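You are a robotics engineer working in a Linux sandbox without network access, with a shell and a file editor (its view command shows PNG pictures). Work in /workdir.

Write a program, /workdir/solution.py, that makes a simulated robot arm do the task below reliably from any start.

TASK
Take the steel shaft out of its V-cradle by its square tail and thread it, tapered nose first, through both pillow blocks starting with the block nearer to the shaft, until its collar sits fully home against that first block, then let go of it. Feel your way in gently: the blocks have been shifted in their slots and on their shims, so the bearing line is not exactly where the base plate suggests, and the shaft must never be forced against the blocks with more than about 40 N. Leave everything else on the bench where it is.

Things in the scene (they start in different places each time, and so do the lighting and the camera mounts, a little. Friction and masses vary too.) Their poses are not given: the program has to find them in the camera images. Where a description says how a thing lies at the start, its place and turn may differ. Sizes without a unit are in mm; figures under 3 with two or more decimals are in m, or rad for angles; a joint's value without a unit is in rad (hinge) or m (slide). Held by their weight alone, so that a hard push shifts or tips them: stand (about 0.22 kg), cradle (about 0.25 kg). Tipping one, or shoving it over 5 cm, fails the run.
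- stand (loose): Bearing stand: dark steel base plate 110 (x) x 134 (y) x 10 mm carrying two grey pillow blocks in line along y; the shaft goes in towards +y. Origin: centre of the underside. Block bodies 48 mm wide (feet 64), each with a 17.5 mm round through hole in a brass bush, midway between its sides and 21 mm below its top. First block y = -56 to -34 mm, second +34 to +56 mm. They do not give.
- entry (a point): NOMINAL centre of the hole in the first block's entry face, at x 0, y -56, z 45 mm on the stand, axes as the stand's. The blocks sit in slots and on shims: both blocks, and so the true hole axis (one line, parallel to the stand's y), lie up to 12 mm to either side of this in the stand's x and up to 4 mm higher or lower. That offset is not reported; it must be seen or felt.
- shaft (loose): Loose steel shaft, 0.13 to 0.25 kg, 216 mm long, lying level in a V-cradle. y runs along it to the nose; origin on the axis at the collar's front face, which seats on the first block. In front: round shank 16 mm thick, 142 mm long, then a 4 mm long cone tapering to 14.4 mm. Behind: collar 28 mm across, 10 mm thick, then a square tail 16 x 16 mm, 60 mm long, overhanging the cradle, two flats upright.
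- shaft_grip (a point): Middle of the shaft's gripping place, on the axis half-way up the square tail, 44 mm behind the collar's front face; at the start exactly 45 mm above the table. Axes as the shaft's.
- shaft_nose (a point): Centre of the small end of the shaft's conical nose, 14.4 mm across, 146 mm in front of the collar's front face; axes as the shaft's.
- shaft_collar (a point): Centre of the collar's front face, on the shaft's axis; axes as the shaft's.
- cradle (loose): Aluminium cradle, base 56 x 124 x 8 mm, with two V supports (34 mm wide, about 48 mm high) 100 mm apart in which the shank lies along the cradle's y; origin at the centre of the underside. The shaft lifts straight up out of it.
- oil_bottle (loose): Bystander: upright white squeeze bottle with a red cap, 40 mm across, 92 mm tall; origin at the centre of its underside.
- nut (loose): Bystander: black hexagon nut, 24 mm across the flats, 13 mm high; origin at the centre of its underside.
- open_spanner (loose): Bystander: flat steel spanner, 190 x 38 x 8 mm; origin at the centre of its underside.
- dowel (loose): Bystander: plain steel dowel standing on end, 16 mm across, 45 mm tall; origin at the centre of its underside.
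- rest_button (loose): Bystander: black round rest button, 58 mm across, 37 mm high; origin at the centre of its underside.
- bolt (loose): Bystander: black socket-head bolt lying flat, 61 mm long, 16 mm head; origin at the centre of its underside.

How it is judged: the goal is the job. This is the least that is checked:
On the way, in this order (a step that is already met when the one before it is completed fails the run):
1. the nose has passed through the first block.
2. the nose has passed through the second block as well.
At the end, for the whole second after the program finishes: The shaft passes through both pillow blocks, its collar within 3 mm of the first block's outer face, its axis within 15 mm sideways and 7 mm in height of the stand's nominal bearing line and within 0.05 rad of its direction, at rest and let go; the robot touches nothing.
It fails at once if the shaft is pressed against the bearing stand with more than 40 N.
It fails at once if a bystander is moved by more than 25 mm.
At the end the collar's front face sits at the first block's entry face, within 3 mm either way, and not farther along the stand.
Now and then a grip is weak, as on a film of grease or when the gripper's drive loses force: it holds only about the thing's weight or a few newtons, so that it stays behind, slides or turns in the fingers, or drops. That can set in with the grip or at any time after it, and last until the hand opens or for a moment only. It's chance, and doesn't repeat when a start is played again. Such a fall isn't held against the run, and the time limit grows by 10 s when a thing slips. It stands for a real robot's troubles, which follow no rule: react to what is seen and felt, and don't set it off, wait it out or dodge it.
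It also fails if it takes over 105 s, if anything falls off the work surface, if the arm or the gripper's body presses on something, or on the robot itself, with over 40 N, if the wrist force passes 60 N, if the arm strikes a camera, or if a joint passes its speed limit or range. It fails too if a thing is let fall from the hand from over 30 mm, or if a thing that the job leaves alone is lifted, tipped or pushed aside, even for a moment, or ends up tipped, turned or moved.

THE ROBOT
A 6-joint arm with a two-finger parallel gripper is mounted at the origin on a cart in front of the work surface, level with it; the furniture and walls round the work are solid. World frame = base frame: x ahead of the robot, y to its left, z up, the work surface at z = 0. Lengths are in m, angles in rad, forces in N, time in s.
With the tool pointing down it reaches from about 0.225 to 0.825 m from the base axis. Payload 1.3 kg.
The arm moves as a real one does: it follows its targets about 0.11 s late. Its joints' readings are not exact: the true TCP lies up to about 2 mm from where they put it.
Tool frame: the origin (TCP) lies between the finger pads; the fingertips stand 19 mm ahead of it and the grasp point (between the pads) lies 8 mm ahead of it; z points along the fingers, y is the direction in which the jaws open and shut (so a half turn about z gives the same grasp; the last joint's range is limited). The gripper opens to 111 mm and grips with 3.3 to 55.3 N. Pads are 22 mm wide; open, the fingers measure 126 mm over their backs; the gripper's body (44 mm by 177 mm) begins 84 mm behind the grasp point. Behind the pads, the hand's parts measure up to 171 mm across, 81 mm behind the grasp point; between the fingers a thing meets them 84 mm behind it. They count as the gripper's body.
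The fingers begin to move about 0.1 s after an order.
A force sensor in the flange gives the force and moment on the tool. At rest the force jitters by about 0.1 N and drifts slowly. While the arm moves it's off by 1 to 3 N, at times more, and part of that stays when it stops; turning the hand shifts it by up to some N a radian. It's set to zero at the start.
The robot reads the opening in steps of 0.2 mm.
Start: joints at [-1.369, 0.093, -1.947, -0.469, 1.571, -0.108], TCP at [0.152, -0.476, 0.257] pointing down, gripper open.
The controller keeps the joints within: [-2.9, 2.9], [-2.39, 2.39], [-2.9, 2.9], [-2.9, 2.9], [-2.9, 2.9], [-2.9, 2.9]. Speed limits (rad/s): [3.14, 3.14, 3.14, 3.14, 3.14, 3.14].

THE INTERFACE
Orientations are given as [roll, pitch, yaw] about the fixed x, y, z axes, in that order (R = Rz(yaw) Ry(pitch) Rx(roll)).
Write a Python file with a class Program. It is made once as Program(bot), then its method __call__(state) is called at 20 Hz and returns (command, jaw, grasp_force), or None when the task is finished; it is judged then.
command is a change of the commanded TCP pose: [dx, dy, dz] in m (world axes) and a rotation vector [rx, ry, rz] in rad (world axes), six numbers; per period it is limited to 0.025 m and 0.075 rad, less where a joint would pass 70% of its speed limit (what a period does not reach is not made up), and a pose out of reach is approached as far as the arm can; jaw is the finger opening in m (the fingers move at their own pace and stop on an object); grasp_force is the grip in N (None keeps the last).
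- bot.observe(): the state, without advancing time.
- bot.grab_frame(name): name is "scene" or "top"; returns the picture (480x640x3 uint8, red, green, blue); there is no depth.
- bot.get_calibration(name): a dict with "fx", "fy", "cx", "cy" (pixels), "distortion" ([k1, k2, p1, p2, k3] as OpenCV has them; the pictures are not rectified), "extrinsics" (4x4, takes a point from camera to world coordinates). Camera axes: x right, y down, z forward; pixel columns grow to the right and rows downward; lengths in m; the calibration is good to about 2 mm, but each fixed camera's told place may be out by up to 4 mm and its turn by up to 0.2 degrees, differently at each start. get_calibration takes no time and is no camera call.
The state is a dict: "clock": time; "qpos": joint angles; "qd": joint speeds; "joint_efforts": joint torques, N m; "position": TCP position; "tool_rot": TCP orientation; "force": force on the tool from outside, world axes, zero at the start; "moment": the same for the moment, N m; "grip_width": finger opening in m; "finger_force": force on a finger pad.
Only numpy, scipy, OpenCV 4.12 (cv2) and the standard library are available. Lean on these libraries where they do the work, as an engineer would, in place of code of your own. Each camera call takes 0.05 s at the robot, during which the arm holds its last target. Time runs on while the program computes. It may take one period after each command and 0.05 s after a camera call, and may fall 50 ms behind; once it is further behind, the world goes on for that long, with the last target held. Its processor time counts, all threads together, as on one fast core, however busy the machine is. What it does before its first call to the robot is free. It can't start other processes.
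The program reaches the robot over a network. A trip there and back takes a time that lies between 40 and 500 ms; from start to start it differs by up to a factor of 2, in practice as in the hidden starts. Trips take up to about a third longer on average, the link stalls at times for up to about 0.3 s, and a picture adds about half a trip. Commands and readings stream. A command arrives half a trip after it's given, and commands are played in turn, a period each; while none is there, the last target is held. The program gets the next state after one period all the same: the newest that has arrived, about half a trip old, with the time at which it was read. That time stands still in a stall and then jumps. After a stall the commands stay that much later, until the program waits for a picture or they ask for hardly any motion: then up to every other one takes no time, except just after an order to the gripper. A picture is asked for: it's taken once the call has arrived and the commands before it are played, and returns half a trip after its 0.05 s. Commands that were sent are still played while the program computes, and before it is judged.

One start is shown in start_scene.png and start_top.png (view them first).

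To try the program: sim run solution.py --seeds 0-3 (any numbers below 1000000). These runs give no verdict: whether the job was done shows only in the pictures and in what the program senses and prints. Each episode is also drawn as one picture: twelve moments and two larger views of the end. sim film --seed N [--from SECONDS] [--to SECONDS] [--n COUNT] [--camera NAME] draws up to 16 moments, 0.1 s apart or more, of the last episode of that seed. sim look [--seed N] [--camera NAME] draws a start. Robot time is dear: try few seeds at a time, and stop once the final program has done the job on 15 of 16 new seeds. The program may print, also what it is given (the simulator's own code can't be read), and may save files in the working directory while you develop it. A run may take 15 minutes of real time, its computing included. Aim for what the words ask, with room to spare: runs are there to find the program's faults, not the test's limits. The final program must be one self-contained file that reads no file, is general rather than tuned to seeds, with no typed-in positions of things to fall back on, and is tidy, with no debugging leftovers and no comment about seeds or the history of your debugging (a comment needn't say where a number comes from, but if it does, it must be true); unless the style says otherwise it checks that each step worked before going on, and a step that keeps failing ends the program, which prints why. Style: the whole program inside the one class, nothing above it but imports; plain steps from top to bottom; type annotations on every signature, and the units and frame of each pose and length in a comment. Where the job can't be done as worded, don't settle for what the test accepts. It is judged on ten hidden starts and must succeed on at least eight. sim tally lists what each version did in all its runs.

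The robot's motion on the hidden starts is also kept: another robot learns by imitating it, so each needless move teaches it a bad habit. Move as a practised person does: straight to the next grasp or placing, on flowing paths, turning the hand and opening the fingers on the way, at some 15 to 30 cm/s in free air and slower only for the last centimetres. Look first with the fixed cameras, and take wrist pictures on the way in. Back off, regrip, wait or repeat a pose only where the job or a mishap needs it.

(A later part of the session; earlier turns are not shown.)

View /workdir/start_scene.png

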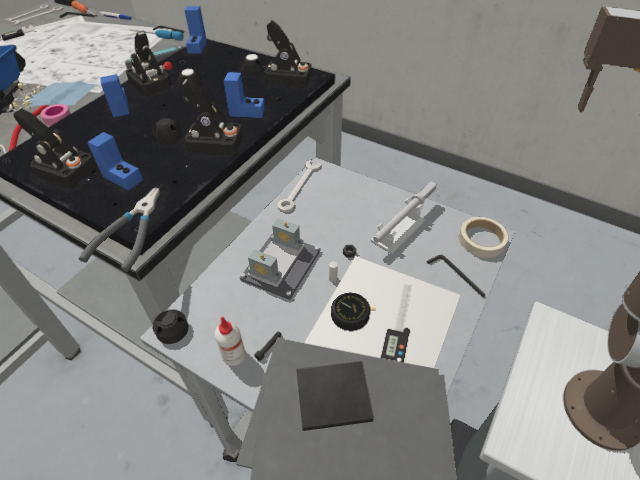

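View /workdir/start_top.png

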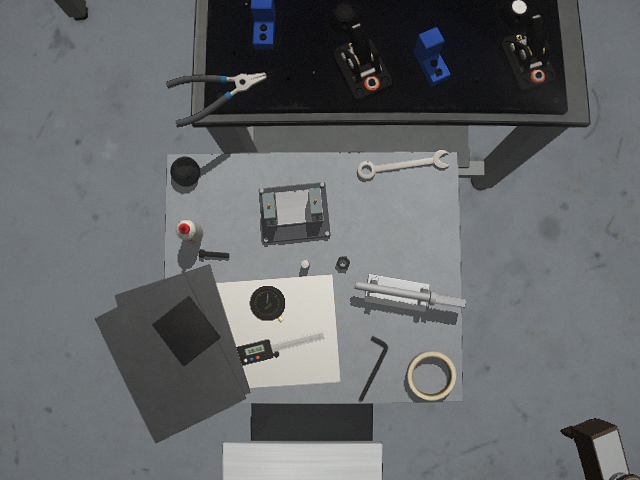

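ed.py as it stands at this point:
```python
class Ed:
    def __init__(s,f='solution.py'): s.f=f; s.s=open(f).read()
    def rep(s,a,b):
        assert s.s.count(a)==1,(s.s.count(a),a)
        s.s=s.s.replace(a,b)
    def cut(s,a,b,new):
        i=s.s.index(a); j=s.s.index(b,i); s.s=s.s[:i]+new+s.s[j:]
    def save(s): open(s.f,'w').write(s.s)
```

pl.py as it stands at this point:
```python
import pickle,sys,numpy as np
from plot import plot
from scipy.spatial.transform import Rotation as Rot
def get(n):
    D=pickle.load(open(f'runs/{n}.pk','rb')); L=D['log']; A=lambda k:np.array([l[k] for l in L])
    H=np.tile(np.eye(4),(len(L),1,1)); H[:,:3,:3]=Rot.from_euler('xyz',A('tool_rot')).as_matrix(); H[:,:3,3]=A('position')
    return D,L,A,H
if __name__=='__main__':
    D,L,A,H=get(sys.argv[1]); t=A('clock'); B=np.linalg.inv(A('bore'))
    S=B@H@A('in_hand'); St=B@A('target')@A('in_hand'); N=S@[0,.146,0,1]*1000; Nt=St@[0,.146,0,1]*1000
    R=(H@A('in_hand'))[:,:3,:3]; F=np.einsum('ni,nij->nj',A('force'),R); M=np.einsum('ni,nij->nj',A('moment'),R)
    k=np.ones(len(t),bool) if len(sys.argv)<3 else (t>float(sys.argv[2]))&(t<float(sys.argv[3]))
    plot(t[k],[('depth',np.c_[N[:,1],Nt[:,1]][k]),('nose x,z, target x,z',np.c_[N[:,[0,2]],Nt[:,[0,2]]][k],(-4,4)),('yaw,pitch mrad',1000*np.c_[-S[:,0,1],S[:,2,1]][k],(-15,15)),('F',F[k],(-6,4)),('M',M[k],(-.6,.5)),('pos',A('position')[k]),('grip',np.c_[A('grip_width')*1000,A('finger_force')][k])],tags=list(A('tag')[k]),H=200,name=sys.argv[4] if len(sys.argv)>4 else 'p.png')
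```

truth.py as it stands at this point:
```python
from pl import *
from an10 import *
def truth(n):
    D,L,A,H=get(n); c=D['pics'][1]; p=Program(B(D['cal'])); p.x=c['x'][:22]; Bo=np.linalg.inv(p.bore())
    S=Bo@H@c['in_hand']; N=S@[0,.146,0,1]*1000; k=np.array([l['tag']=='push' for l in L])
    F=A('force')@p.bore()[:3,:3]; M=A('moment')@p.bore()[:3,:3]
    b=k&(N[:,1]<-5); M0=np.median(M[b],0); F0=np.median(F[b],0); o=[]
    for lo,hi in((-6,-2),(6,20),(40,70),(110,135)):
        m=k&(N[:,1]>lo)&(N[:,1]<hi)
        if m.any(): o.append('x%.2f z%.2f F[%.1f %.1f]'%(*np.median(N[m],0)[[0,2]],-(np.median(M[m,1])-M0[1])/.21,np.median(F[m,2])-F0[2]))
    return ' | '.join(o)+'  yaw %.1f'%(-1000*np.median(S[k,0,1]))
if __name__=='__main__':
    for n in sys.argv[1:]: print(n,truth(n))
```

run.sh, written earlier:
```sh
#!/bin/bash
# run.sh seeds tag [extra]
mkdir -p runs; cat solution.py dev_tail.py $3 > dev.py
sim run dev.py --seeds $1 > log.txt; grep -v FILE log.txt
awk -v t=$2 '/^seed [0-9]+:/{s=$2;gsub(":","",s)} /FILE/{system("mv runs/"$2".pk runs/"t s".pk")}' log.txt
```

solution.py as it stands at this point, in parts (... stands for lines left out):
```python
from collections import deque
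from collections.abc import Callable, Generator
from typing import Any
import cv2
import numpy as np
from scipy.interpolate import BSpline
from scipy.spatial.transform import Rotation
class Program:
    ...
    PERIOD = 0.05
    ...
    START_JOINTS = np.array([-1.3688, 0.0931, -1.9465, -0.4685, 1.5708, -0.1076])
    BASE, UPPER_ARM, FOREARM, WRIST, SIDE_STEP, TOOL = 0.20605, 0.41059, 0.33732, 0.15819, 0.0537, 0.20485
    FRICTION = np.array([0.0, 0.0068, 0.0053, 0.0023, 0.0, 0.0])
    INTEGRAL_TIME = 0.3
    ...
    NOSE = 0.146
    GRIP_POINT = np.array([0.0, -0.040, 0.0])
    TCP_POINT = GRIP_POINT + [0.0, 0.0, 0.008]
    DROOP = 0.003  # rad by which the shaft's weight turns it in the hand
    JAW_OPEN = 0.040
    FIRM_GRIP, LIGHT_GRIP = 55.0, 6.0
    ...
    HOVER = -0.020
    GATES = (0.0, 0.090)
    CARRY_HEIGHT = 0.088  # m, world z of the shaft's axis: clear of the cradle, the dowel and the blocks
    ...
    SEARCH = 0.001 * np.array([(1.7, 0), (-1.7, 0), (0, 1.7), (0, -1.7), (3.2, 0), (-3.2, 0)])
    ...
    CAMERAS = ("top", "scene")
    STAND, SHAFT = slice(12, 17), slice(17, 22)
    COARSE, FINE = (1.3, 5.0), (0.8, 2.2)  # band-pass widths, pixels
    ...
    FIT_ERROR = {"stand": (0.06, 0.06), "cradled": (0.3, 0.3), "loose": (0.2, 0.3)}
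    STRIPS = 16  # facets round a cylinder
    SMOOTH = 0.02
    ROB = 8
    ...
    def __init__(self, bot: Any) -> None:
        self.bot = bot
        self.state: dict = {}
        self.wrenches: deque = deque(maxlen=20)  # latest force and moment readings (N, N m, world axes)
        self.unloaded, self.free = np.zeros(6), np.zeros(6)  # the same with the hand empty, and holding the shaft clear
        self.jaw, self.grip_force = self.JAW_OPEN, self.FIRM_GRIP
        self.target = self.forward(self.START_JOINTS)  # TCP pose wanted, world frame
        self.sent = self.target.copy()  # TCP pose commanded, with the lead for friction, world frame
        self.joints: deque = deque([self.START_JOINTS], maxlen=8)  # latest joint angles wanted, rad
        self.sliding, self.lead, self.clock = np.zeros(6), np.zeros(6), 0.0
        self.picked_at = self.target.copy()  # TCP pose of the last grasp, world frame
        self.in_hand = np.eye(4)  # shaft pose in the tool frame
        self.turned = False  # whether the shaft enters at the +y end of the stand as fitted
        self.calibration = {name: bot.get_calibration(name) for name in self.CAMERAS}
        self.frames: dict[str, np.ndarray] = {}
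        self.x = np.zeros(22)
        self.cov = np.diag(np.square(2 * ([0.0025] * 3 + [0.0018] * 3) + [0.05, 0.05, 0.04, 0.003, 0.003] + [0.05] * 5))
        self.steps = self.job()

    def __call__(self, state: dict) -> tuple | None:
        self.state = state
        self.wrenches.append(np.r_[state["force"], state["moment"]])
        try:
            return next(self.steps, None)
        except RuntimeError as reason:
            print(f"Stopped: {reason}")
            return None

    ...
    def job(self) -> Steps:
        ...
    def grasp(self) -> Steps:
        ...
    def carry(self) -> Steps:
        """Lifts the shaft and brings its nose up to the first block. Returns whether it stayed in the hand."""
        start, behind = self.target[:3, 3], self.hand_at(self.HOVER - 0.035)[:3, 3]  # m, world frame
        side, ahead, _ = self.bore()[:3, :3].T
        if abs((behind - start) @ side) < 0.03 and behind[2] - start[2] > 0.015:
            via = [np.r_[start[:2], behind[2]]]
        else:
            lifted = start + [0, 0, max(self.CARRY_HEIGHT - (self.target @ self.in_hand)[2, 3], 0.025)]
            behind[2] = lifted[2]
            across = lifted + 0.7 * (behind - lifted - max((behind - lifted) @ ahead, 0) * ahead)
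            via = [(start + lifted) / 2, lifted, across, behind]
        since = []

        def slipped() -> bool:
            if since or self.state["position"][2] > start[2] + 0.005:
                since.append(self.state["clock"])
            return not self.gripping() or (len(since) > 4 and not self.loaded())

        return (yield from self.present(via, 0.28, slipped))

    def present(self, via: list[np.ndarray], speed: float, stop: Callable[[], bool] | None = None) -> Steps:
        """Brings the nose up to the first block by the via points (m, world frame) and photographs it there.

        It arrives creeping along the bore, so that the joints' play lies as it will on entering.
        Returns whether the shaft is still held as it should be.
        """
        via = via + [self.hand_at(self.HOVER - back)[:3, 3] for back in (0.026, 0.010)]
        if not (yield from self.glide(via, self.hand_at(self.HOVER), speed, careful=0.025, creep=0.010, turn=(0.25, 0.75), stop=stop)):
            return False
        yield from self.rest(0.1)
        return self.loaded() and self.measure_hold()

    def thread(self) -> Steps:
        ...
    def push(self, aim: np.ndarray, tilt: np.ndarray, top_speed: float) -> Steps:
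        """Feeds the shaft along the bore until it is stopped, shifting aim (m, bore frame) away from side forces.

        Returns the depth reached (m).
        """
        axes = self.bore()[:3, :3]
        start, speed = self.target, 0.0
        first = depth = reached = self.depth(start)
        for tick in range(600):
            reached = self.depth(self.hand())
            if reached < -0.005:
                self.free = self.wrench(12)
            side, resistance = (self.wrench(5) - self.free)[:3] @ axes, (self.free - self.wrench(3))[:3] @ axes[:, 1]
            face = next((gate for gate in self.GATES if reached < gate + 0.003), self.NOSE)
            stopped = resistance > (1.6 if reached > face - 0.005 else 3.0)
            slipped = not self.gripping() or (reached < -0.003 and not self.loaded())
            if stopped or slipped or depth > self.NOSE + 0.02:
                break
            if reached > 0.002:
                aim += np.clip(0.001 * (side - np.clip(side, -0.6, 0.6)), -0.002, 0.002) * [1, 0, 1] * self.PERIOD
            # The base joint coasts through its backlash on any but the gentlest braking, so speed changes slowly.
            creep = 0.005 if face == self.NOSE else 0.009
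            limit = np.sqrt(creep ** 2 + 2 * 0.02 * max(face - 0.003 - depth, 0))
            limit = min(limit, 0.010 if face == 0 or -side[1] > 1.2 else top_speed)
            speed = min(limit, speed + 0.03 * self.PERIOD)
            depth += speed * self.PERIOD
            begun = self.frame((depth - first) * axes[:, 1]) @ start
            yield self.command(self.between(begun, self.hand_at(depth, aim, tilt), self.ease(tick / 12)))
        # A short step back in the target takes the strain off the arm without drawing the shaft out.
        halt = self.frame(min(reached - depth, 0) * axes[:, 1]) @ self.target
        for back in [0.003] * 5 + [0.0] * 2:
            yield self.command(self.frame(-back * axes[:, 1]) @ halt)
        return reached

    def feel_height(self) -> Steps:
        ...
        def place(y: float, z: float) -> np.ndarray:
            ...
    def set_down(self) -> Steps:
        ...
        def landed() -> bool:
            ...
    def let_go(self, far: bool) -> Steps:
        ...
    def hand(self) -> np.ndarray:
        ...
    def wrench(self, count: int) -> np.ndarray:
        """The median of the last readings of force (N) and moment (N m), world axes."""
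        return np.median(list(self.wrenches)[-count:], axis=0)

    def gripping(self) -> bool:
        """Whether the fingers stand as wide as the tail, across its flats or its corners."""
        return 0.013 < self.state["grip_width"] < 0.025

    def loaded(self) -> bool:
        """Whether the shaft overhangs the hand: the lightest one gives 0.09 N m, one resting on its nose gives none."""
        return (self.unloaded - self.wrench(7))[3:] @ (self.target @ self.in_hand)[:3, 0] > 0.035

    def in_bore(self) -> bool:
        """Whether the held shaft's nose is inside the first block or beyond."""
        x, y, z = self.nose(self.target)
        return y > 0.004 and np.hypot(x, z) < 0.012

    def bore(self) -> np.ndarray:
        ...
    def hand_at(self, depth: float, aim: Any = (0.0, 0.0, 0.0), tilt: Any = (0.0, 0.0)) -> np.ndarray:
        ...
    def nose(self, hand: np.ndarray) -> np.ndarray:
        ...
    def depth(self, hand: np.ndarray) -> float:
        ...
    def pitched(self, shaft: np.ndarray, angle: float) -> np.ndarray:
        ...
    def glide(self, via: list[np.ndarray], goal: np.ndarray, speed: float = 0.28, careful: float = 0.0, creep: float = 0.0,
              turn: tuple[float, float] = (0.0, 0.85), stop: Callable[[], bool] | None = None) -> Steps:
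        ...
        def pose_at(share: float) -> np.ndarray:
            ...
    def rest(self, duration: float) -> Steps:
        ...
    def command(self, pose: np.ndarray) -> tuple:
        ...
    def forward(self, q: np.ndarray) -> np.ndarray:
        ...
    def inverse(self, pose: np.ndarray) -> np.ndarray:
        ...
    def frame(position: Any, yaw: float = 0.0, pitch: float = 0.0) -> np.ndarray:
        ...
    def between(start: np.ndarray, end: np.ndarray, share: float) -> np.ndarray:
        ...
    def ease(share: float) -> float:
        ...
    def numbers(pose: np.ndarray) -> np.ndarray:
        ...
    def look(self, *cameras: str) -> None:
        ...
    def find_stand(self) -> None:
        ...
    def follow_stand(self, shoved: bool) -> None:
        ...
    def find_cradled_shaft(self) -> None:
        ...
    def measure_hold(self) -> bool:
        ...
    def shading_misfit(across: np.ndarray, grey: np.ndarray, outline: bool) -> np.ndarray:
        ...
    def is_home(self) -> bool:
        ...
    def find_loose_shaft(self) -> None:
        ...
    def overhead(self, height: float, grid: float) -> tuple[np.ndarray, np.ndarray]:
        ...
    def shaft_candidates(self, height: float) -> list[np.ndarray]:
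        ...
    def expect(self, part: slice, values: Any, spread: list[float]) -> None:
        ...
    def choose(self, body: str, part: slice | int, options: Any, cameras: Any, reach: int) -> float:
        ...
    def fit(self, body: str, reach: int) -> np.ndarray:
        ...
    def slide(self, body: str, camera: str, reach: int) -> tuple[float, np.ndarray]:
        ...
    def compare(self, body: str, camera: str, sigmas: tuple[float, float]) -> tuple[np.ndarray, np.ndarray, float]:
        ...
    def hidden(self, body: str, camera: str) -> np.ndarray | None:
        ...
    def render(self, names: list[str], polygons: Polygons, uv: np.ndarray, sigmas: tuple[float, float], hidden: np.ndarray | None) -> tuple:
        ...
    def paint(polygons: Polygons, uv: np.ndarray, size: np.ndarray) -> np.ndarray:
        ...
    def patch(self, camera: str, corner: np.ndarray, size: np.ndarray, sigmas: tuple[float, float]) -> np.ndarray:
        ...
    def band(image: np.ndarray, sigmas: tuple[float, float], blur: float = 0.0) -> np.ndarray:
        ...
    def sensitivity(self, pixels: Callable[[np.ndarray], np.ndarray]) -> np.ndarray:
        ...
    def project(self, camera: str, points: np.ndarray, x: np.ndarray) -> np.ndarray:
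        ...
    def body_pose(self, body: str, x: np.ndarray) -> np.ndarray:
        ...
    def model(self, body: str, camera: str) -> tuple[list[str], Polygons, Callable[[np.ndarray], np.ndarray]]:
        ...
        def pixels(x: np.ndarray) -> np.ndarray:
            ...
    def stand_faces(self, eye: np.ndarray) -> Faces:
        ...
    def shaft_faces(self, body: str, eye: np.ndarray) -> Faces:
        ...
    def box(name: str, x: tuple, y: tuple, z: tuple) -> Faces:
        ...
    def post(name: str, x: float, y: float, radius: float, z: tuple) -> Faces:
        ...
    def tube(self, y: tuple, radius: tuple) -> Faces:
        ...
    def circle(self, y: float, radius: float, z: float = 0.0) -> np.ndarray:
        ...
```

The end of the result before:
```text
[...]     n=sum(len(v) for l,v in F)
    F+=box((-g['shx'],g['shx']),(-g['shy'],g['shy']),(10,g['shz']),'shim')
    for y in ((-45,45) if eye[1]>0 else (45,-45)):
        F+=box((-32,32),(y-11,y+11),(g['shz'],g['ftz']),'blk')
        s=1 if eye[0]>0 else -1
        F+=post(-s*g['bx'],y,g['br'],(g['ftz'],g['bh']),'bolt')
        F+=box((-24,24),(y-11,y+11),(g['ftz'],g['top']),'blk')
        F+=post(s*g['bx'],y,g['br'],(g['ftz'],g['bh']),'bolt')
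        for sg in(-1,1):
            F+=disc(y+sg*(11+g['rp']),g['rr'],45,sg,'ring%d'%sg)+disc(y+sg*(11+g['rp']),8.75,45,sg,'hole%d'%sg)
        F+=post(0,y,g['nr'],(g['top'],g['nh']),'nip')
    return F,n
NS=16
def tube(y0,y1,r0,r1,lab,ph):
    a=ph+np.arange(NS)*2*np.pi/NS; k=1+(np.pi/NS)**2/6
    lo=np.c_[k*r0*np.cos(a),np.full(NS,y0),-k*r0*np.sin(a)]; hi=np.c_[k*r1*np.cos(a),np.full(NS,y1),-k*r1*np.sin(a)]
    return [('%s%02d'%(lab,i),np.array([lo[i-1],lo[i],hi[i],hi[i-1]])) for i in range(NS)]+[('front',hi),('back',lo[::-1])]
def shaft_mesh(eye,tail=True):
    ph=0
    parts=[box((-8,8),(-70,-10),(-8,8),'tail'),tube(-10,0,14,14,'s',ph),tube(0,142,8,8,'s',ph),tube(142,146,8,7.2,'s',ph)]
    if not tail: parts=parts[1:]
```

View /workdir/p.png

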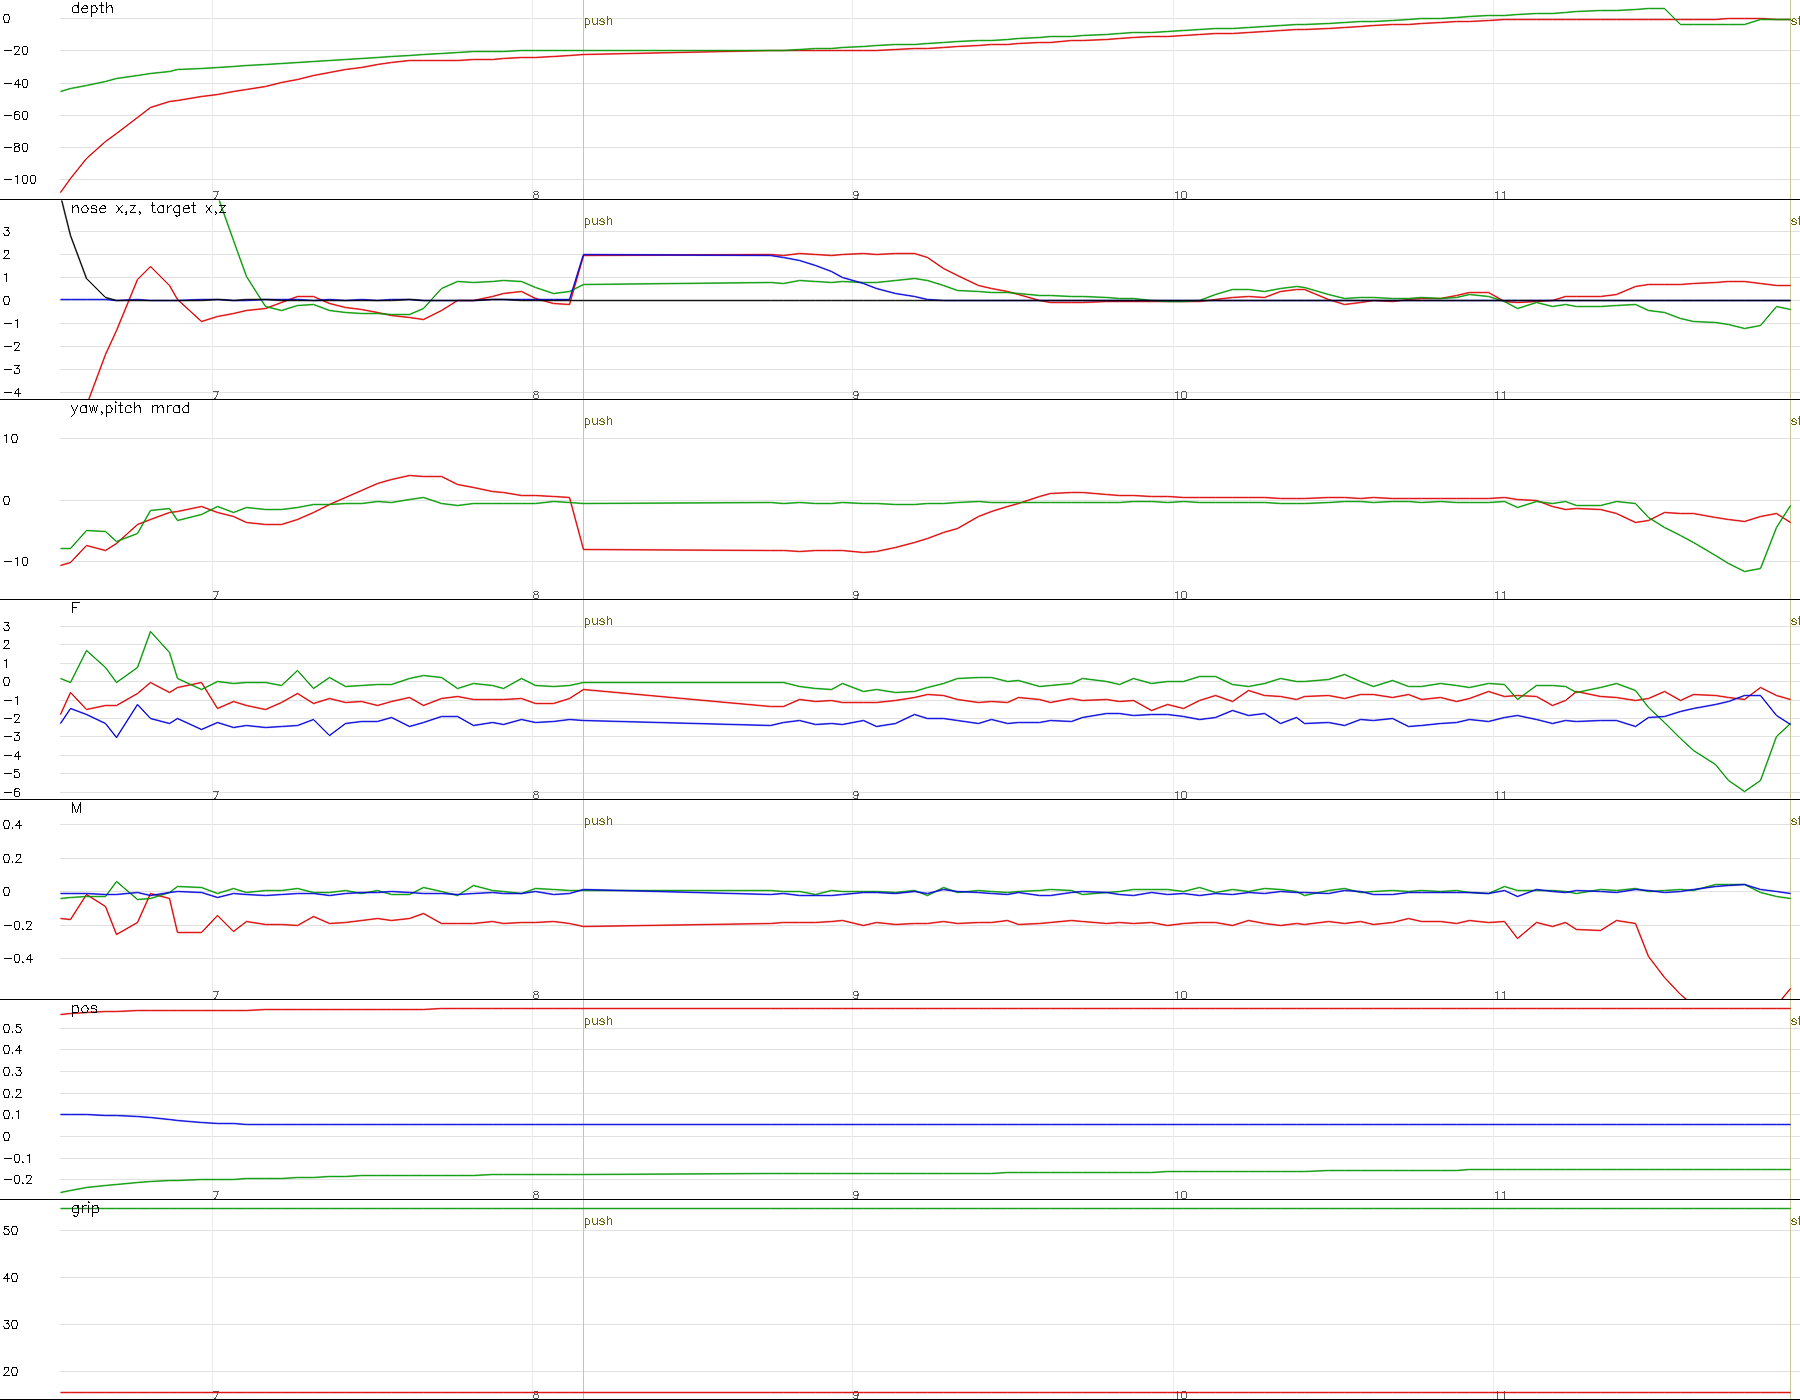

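```bash
cd /workdir && cp solution.py v2.py && python3 - <<'E'
from ed import Ed
e=Ed()
e.rep('''        self.wrenches: deque = deque(maxlen=20)  # latest force and moment readings (N, N m, world axes)
        self.unloaded, self.free = np.zeros(6), np.zeros(6)  # the same with the hand empty, and holding the shaft clear
''','''        self.readings: deque = deque(maxlen=12)  # the latest states, without the repeats of a stalled link
        # Force and moment (N, N m, world axes) with the hand empty, and with the shaft held clear of everything.
        self.unloaded, self.free = np.zeros(6), np.zeros(6)
''')
e.rep('''        self.wrenches.append(np.r_[state["force"], state["moment"]])
''','''        if not self.readings or state["clock"] > self.readings[-1]["clock"]:
            self.readings.append(state)
''')
e.rep('''        return np.median(list(self.wrenches)[-count:], axis=0)
''','''        return np.median([np.r_[state["force"], state["moment"]] for state in self.readings][-count:], axis=0)
''')
e.cut('    def loaded(self)','    def in_bore','''    def loaded(self, count: int = 9) -> bool:
        """Whether the shaft overhangs the hand, by the mean moment of the last readings.

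        The lightest shaft gives 0.09 N m and one that rests on its nose none; braking takes off 0.1 N m per m/s2.
        """
        times, places, moments = (np.array([state[key] for state in self.readings]) for key in ("clock", "position", "moment"))
        side, ahead, _ = (self.target @ self.in_hand)[:3, :3].T
        braking = max(-2 * np.polyfit(times[-9:] - times[-1], places[-9:] @ ahead, 2)[0], 0)
        return (self.unloaded[3:] - moments[-count:].mean(0)) @ side + 0.1 * braking > 0.035

''')
e.cut('        since = []\n','        return (yield from self.present(via, 0.28','''        aloft = set()  # times of the readings since lift-off

        def slipped() -> bool:
            if aloft or self.state["position"][2] > start[2] + 0.005:
                aloft.add(self.state["clock"])
            return not self.gripping() or (len(aloft) > 2 and not self.loaded(min(len(aloft), 9)))

''')
e.rep('return self.loaded() and self.measure_hold()','return self.loaded() and self.measure_hold()')
e.rep('depth > self.NOSE + 0.02:','depth > self.NOSE + 0.025:')
e.save()
E
./run.sh 11,13,16,17 d
```

```text
seed 11: ran (40.42 s, 1.45 s of it while the program computed)
  peaks (forces smoothed over 0.04 s; joint_speed as a share of its limit): {'wrist_N': 6.36, 'joint_speed': 0.36}
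  printed:
    4.7 grasp -> True
       held [ 2.4   7.   -2.79] True
    8.7 present -> True
    8.7 carry -> True
    12.1 push -> -0.46
    The nose was stopped -0 mm in: trying again.
       held [ 0.1   0.   -2.82] True
    21.1 present -> True
    21.1 feel_height -> True
    24.5 push -> -0.48
    The nose was stopped -0 mm in: trying again.
    36.4 push -> 145.07
    36.4 thread -> True
    38.3 let_go -> None
       home True [0.87 0.83 0.77 0.73 0.7  0.67 0.65 0.62]
seed 13: ran (23.95 s, 1.01 s of it while the program computed)
  peaks (forces smoothed over 0.04 s; joint_speed as a share of its limit): {'wrist_N': 5.43, 'joint_speed': 0.31}
  printed:
    4.7 grasp -> True
       held [ 2.3   0.   -4.22] True
    8.7 present -> True
    8.7 carry -> True
    19.4 push -> 144.15
    19.4 thread -> True
    21.5 let_go -> None
       home True [0.84 0.79 0.71 0.67 0.65 0.64 0.61 0.59]
seed 16: ran (23.55 s, 0.89 s of it while the program computed)
  peaks (forces smoothed over 0.04 s; joint_speed as a share of its limit): {'wrist_N': 4.79, 'joint_speed': 0.31}
  printed:
    4.8 grasp -> True
       held [ 2.5  -5.   -4.13] True
    8.4 present -> True
    8.4 carry -> True
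    19.3 push -> 144.91
    19.3 thread -> True
    21.3 let_go -> None
       home True [0.8  0.77 0.75 0.72 0.69 0.65 0.62 0.6 ]
seed 17: ran (22.62 s, 0.95 s of it while the program computed)
  peaks (forces smoothed over 0.04 s; joint_speed as a share of its limit): {'wrist_N': 5.47, 'joint_speed': 0.3}
  printed:
    4.6 grasp -> True
       held [ 2.   -6.   -3.79] True
    8.1 present -> True
    8.1 carry -> True
    18.8 push -> 144.88
    18.8 thread -> True
    20.7 let_go -> None
       home True [0.82 0.77 0.73 0.69 0.63 0.59 0.57 0.55]
seed 11 drawn, picture: /workdir/pics/film_37_11.png
seed 13 drawn, picture: /workdir/pics/film_37_13.png
seed 16 drawn, picture: /workdir/pics/film_37_16.png
seed 17 drawn, picture: /workdir/pics/film_37_17.png
4 run
```

View /workdir/pics/film_37_11.png

```bash
cd /workdir && export OMP_NUM_THREADS=1 OPENBLAS_NUM_THREADS=1 && python3 pl.py d11 11 39 p.png; python3 pl.py d16 16.5 22 p2.png; python3 truth.py d13 d16 d17; python3 - <<'E'
from pl import *
D,L,A,H=get('d11'); ih=A('in_hand'); t=A('clock')
for i in range(1,len(t)):
    if abs(ih[i]-ih[i-1]).max()>1e-7: print(t[i],(np.linalg.solve(ih[i-1],ih[i])@[0,.146,0,1]*1000).round(2))
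for c in D['pics']: print((c['x'][12:17]*1000).round(2))
E
```

View /workdir/p.png

View /workdir/p2.png

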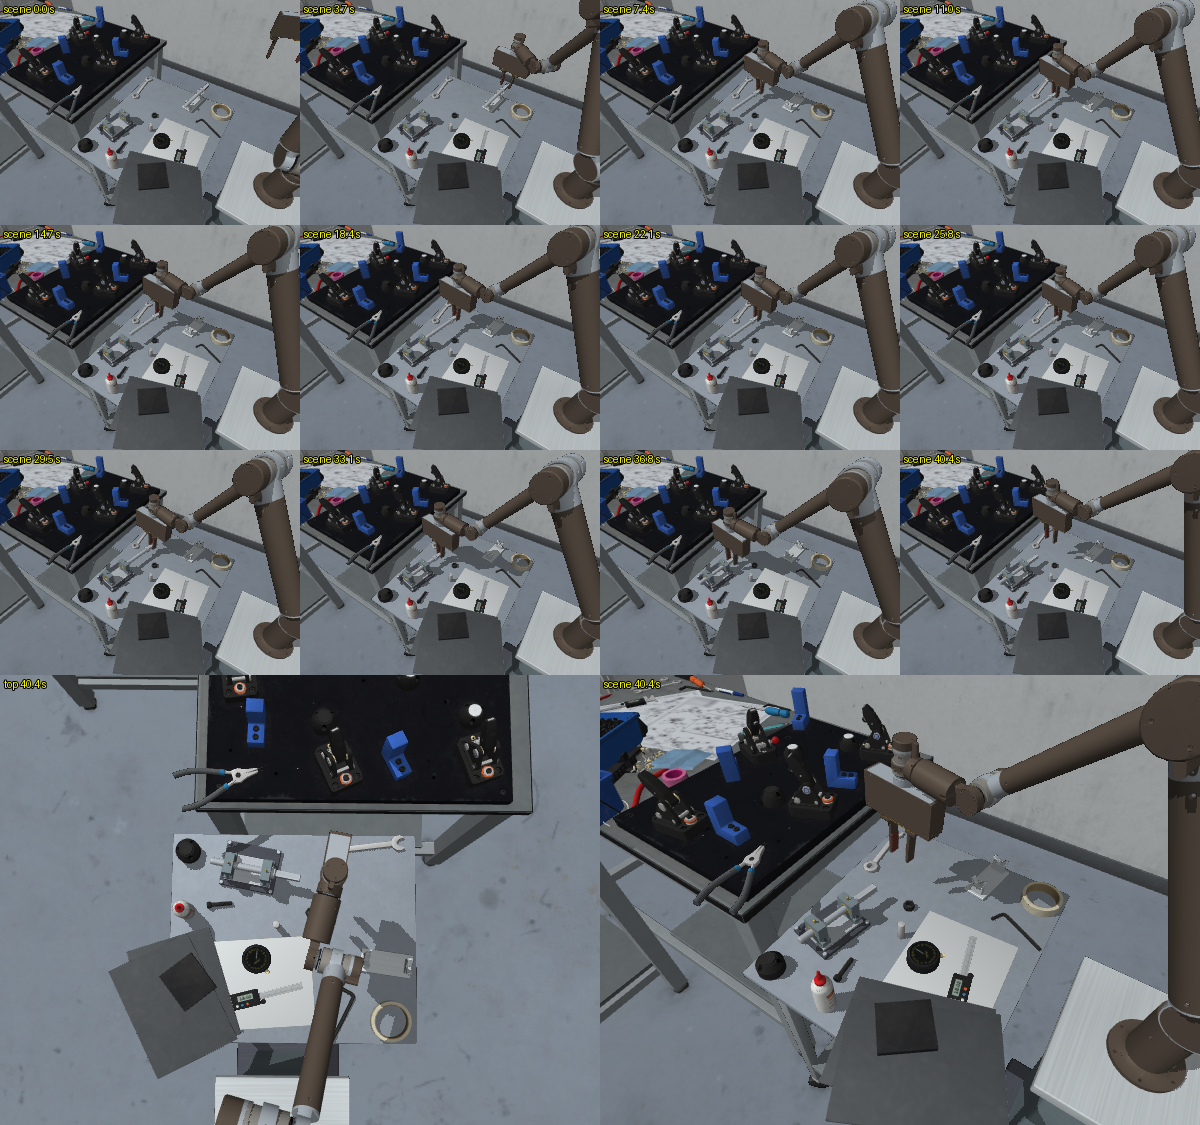

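```text
d13 x-1.68 z-0.08 F[0.0 -0.3] | x-1.70 z-0.10 F[0.0 -0.2] | x-1.78 z-0.11 F[0.0 -0.1] | x-1.81 z-0.50 F[0.1 -0.1]  yaw 1.9
d16 x-2.57 z-0.12 F[-0.0 -0.1] | x-2.15 z-0.00 F[-0.0 0.2] | x-2.68 z-0.14 F[0.4 -0.0] | x-2.86 z-0.08 F[0.1 0.1]  yaw -2.4
d17 x-1.81 z-0.11 F[-0.0 0.1] | x-1.39 z0.10 F[0.5 -0.1] | x-1.60 z-0.14 F[0.5 0.2] | x-1.37 z-0.15 F[-0.0 -0.0]  yaw -5.5
4.725 [-185.62    0.      8.72 1000.  ]
8.3833 [   2.4  146.     0.  1000. ]
17.9333 [ 0.00e+00  1.46e+02 -6.60e-01  1.00e+03]
20.75 [ 1.00e-01  1.46e+02 -0.00e+00  1.00e+03]
[0. 0. 0. 0. 0.]
[ 647.08   83.71 -191.44   -7.62    2.73]
[ 647.43   83.62 -190.84   -7.62    2.73]
[ 647.97   83.55 -191.86   -7.62    2.73]
```

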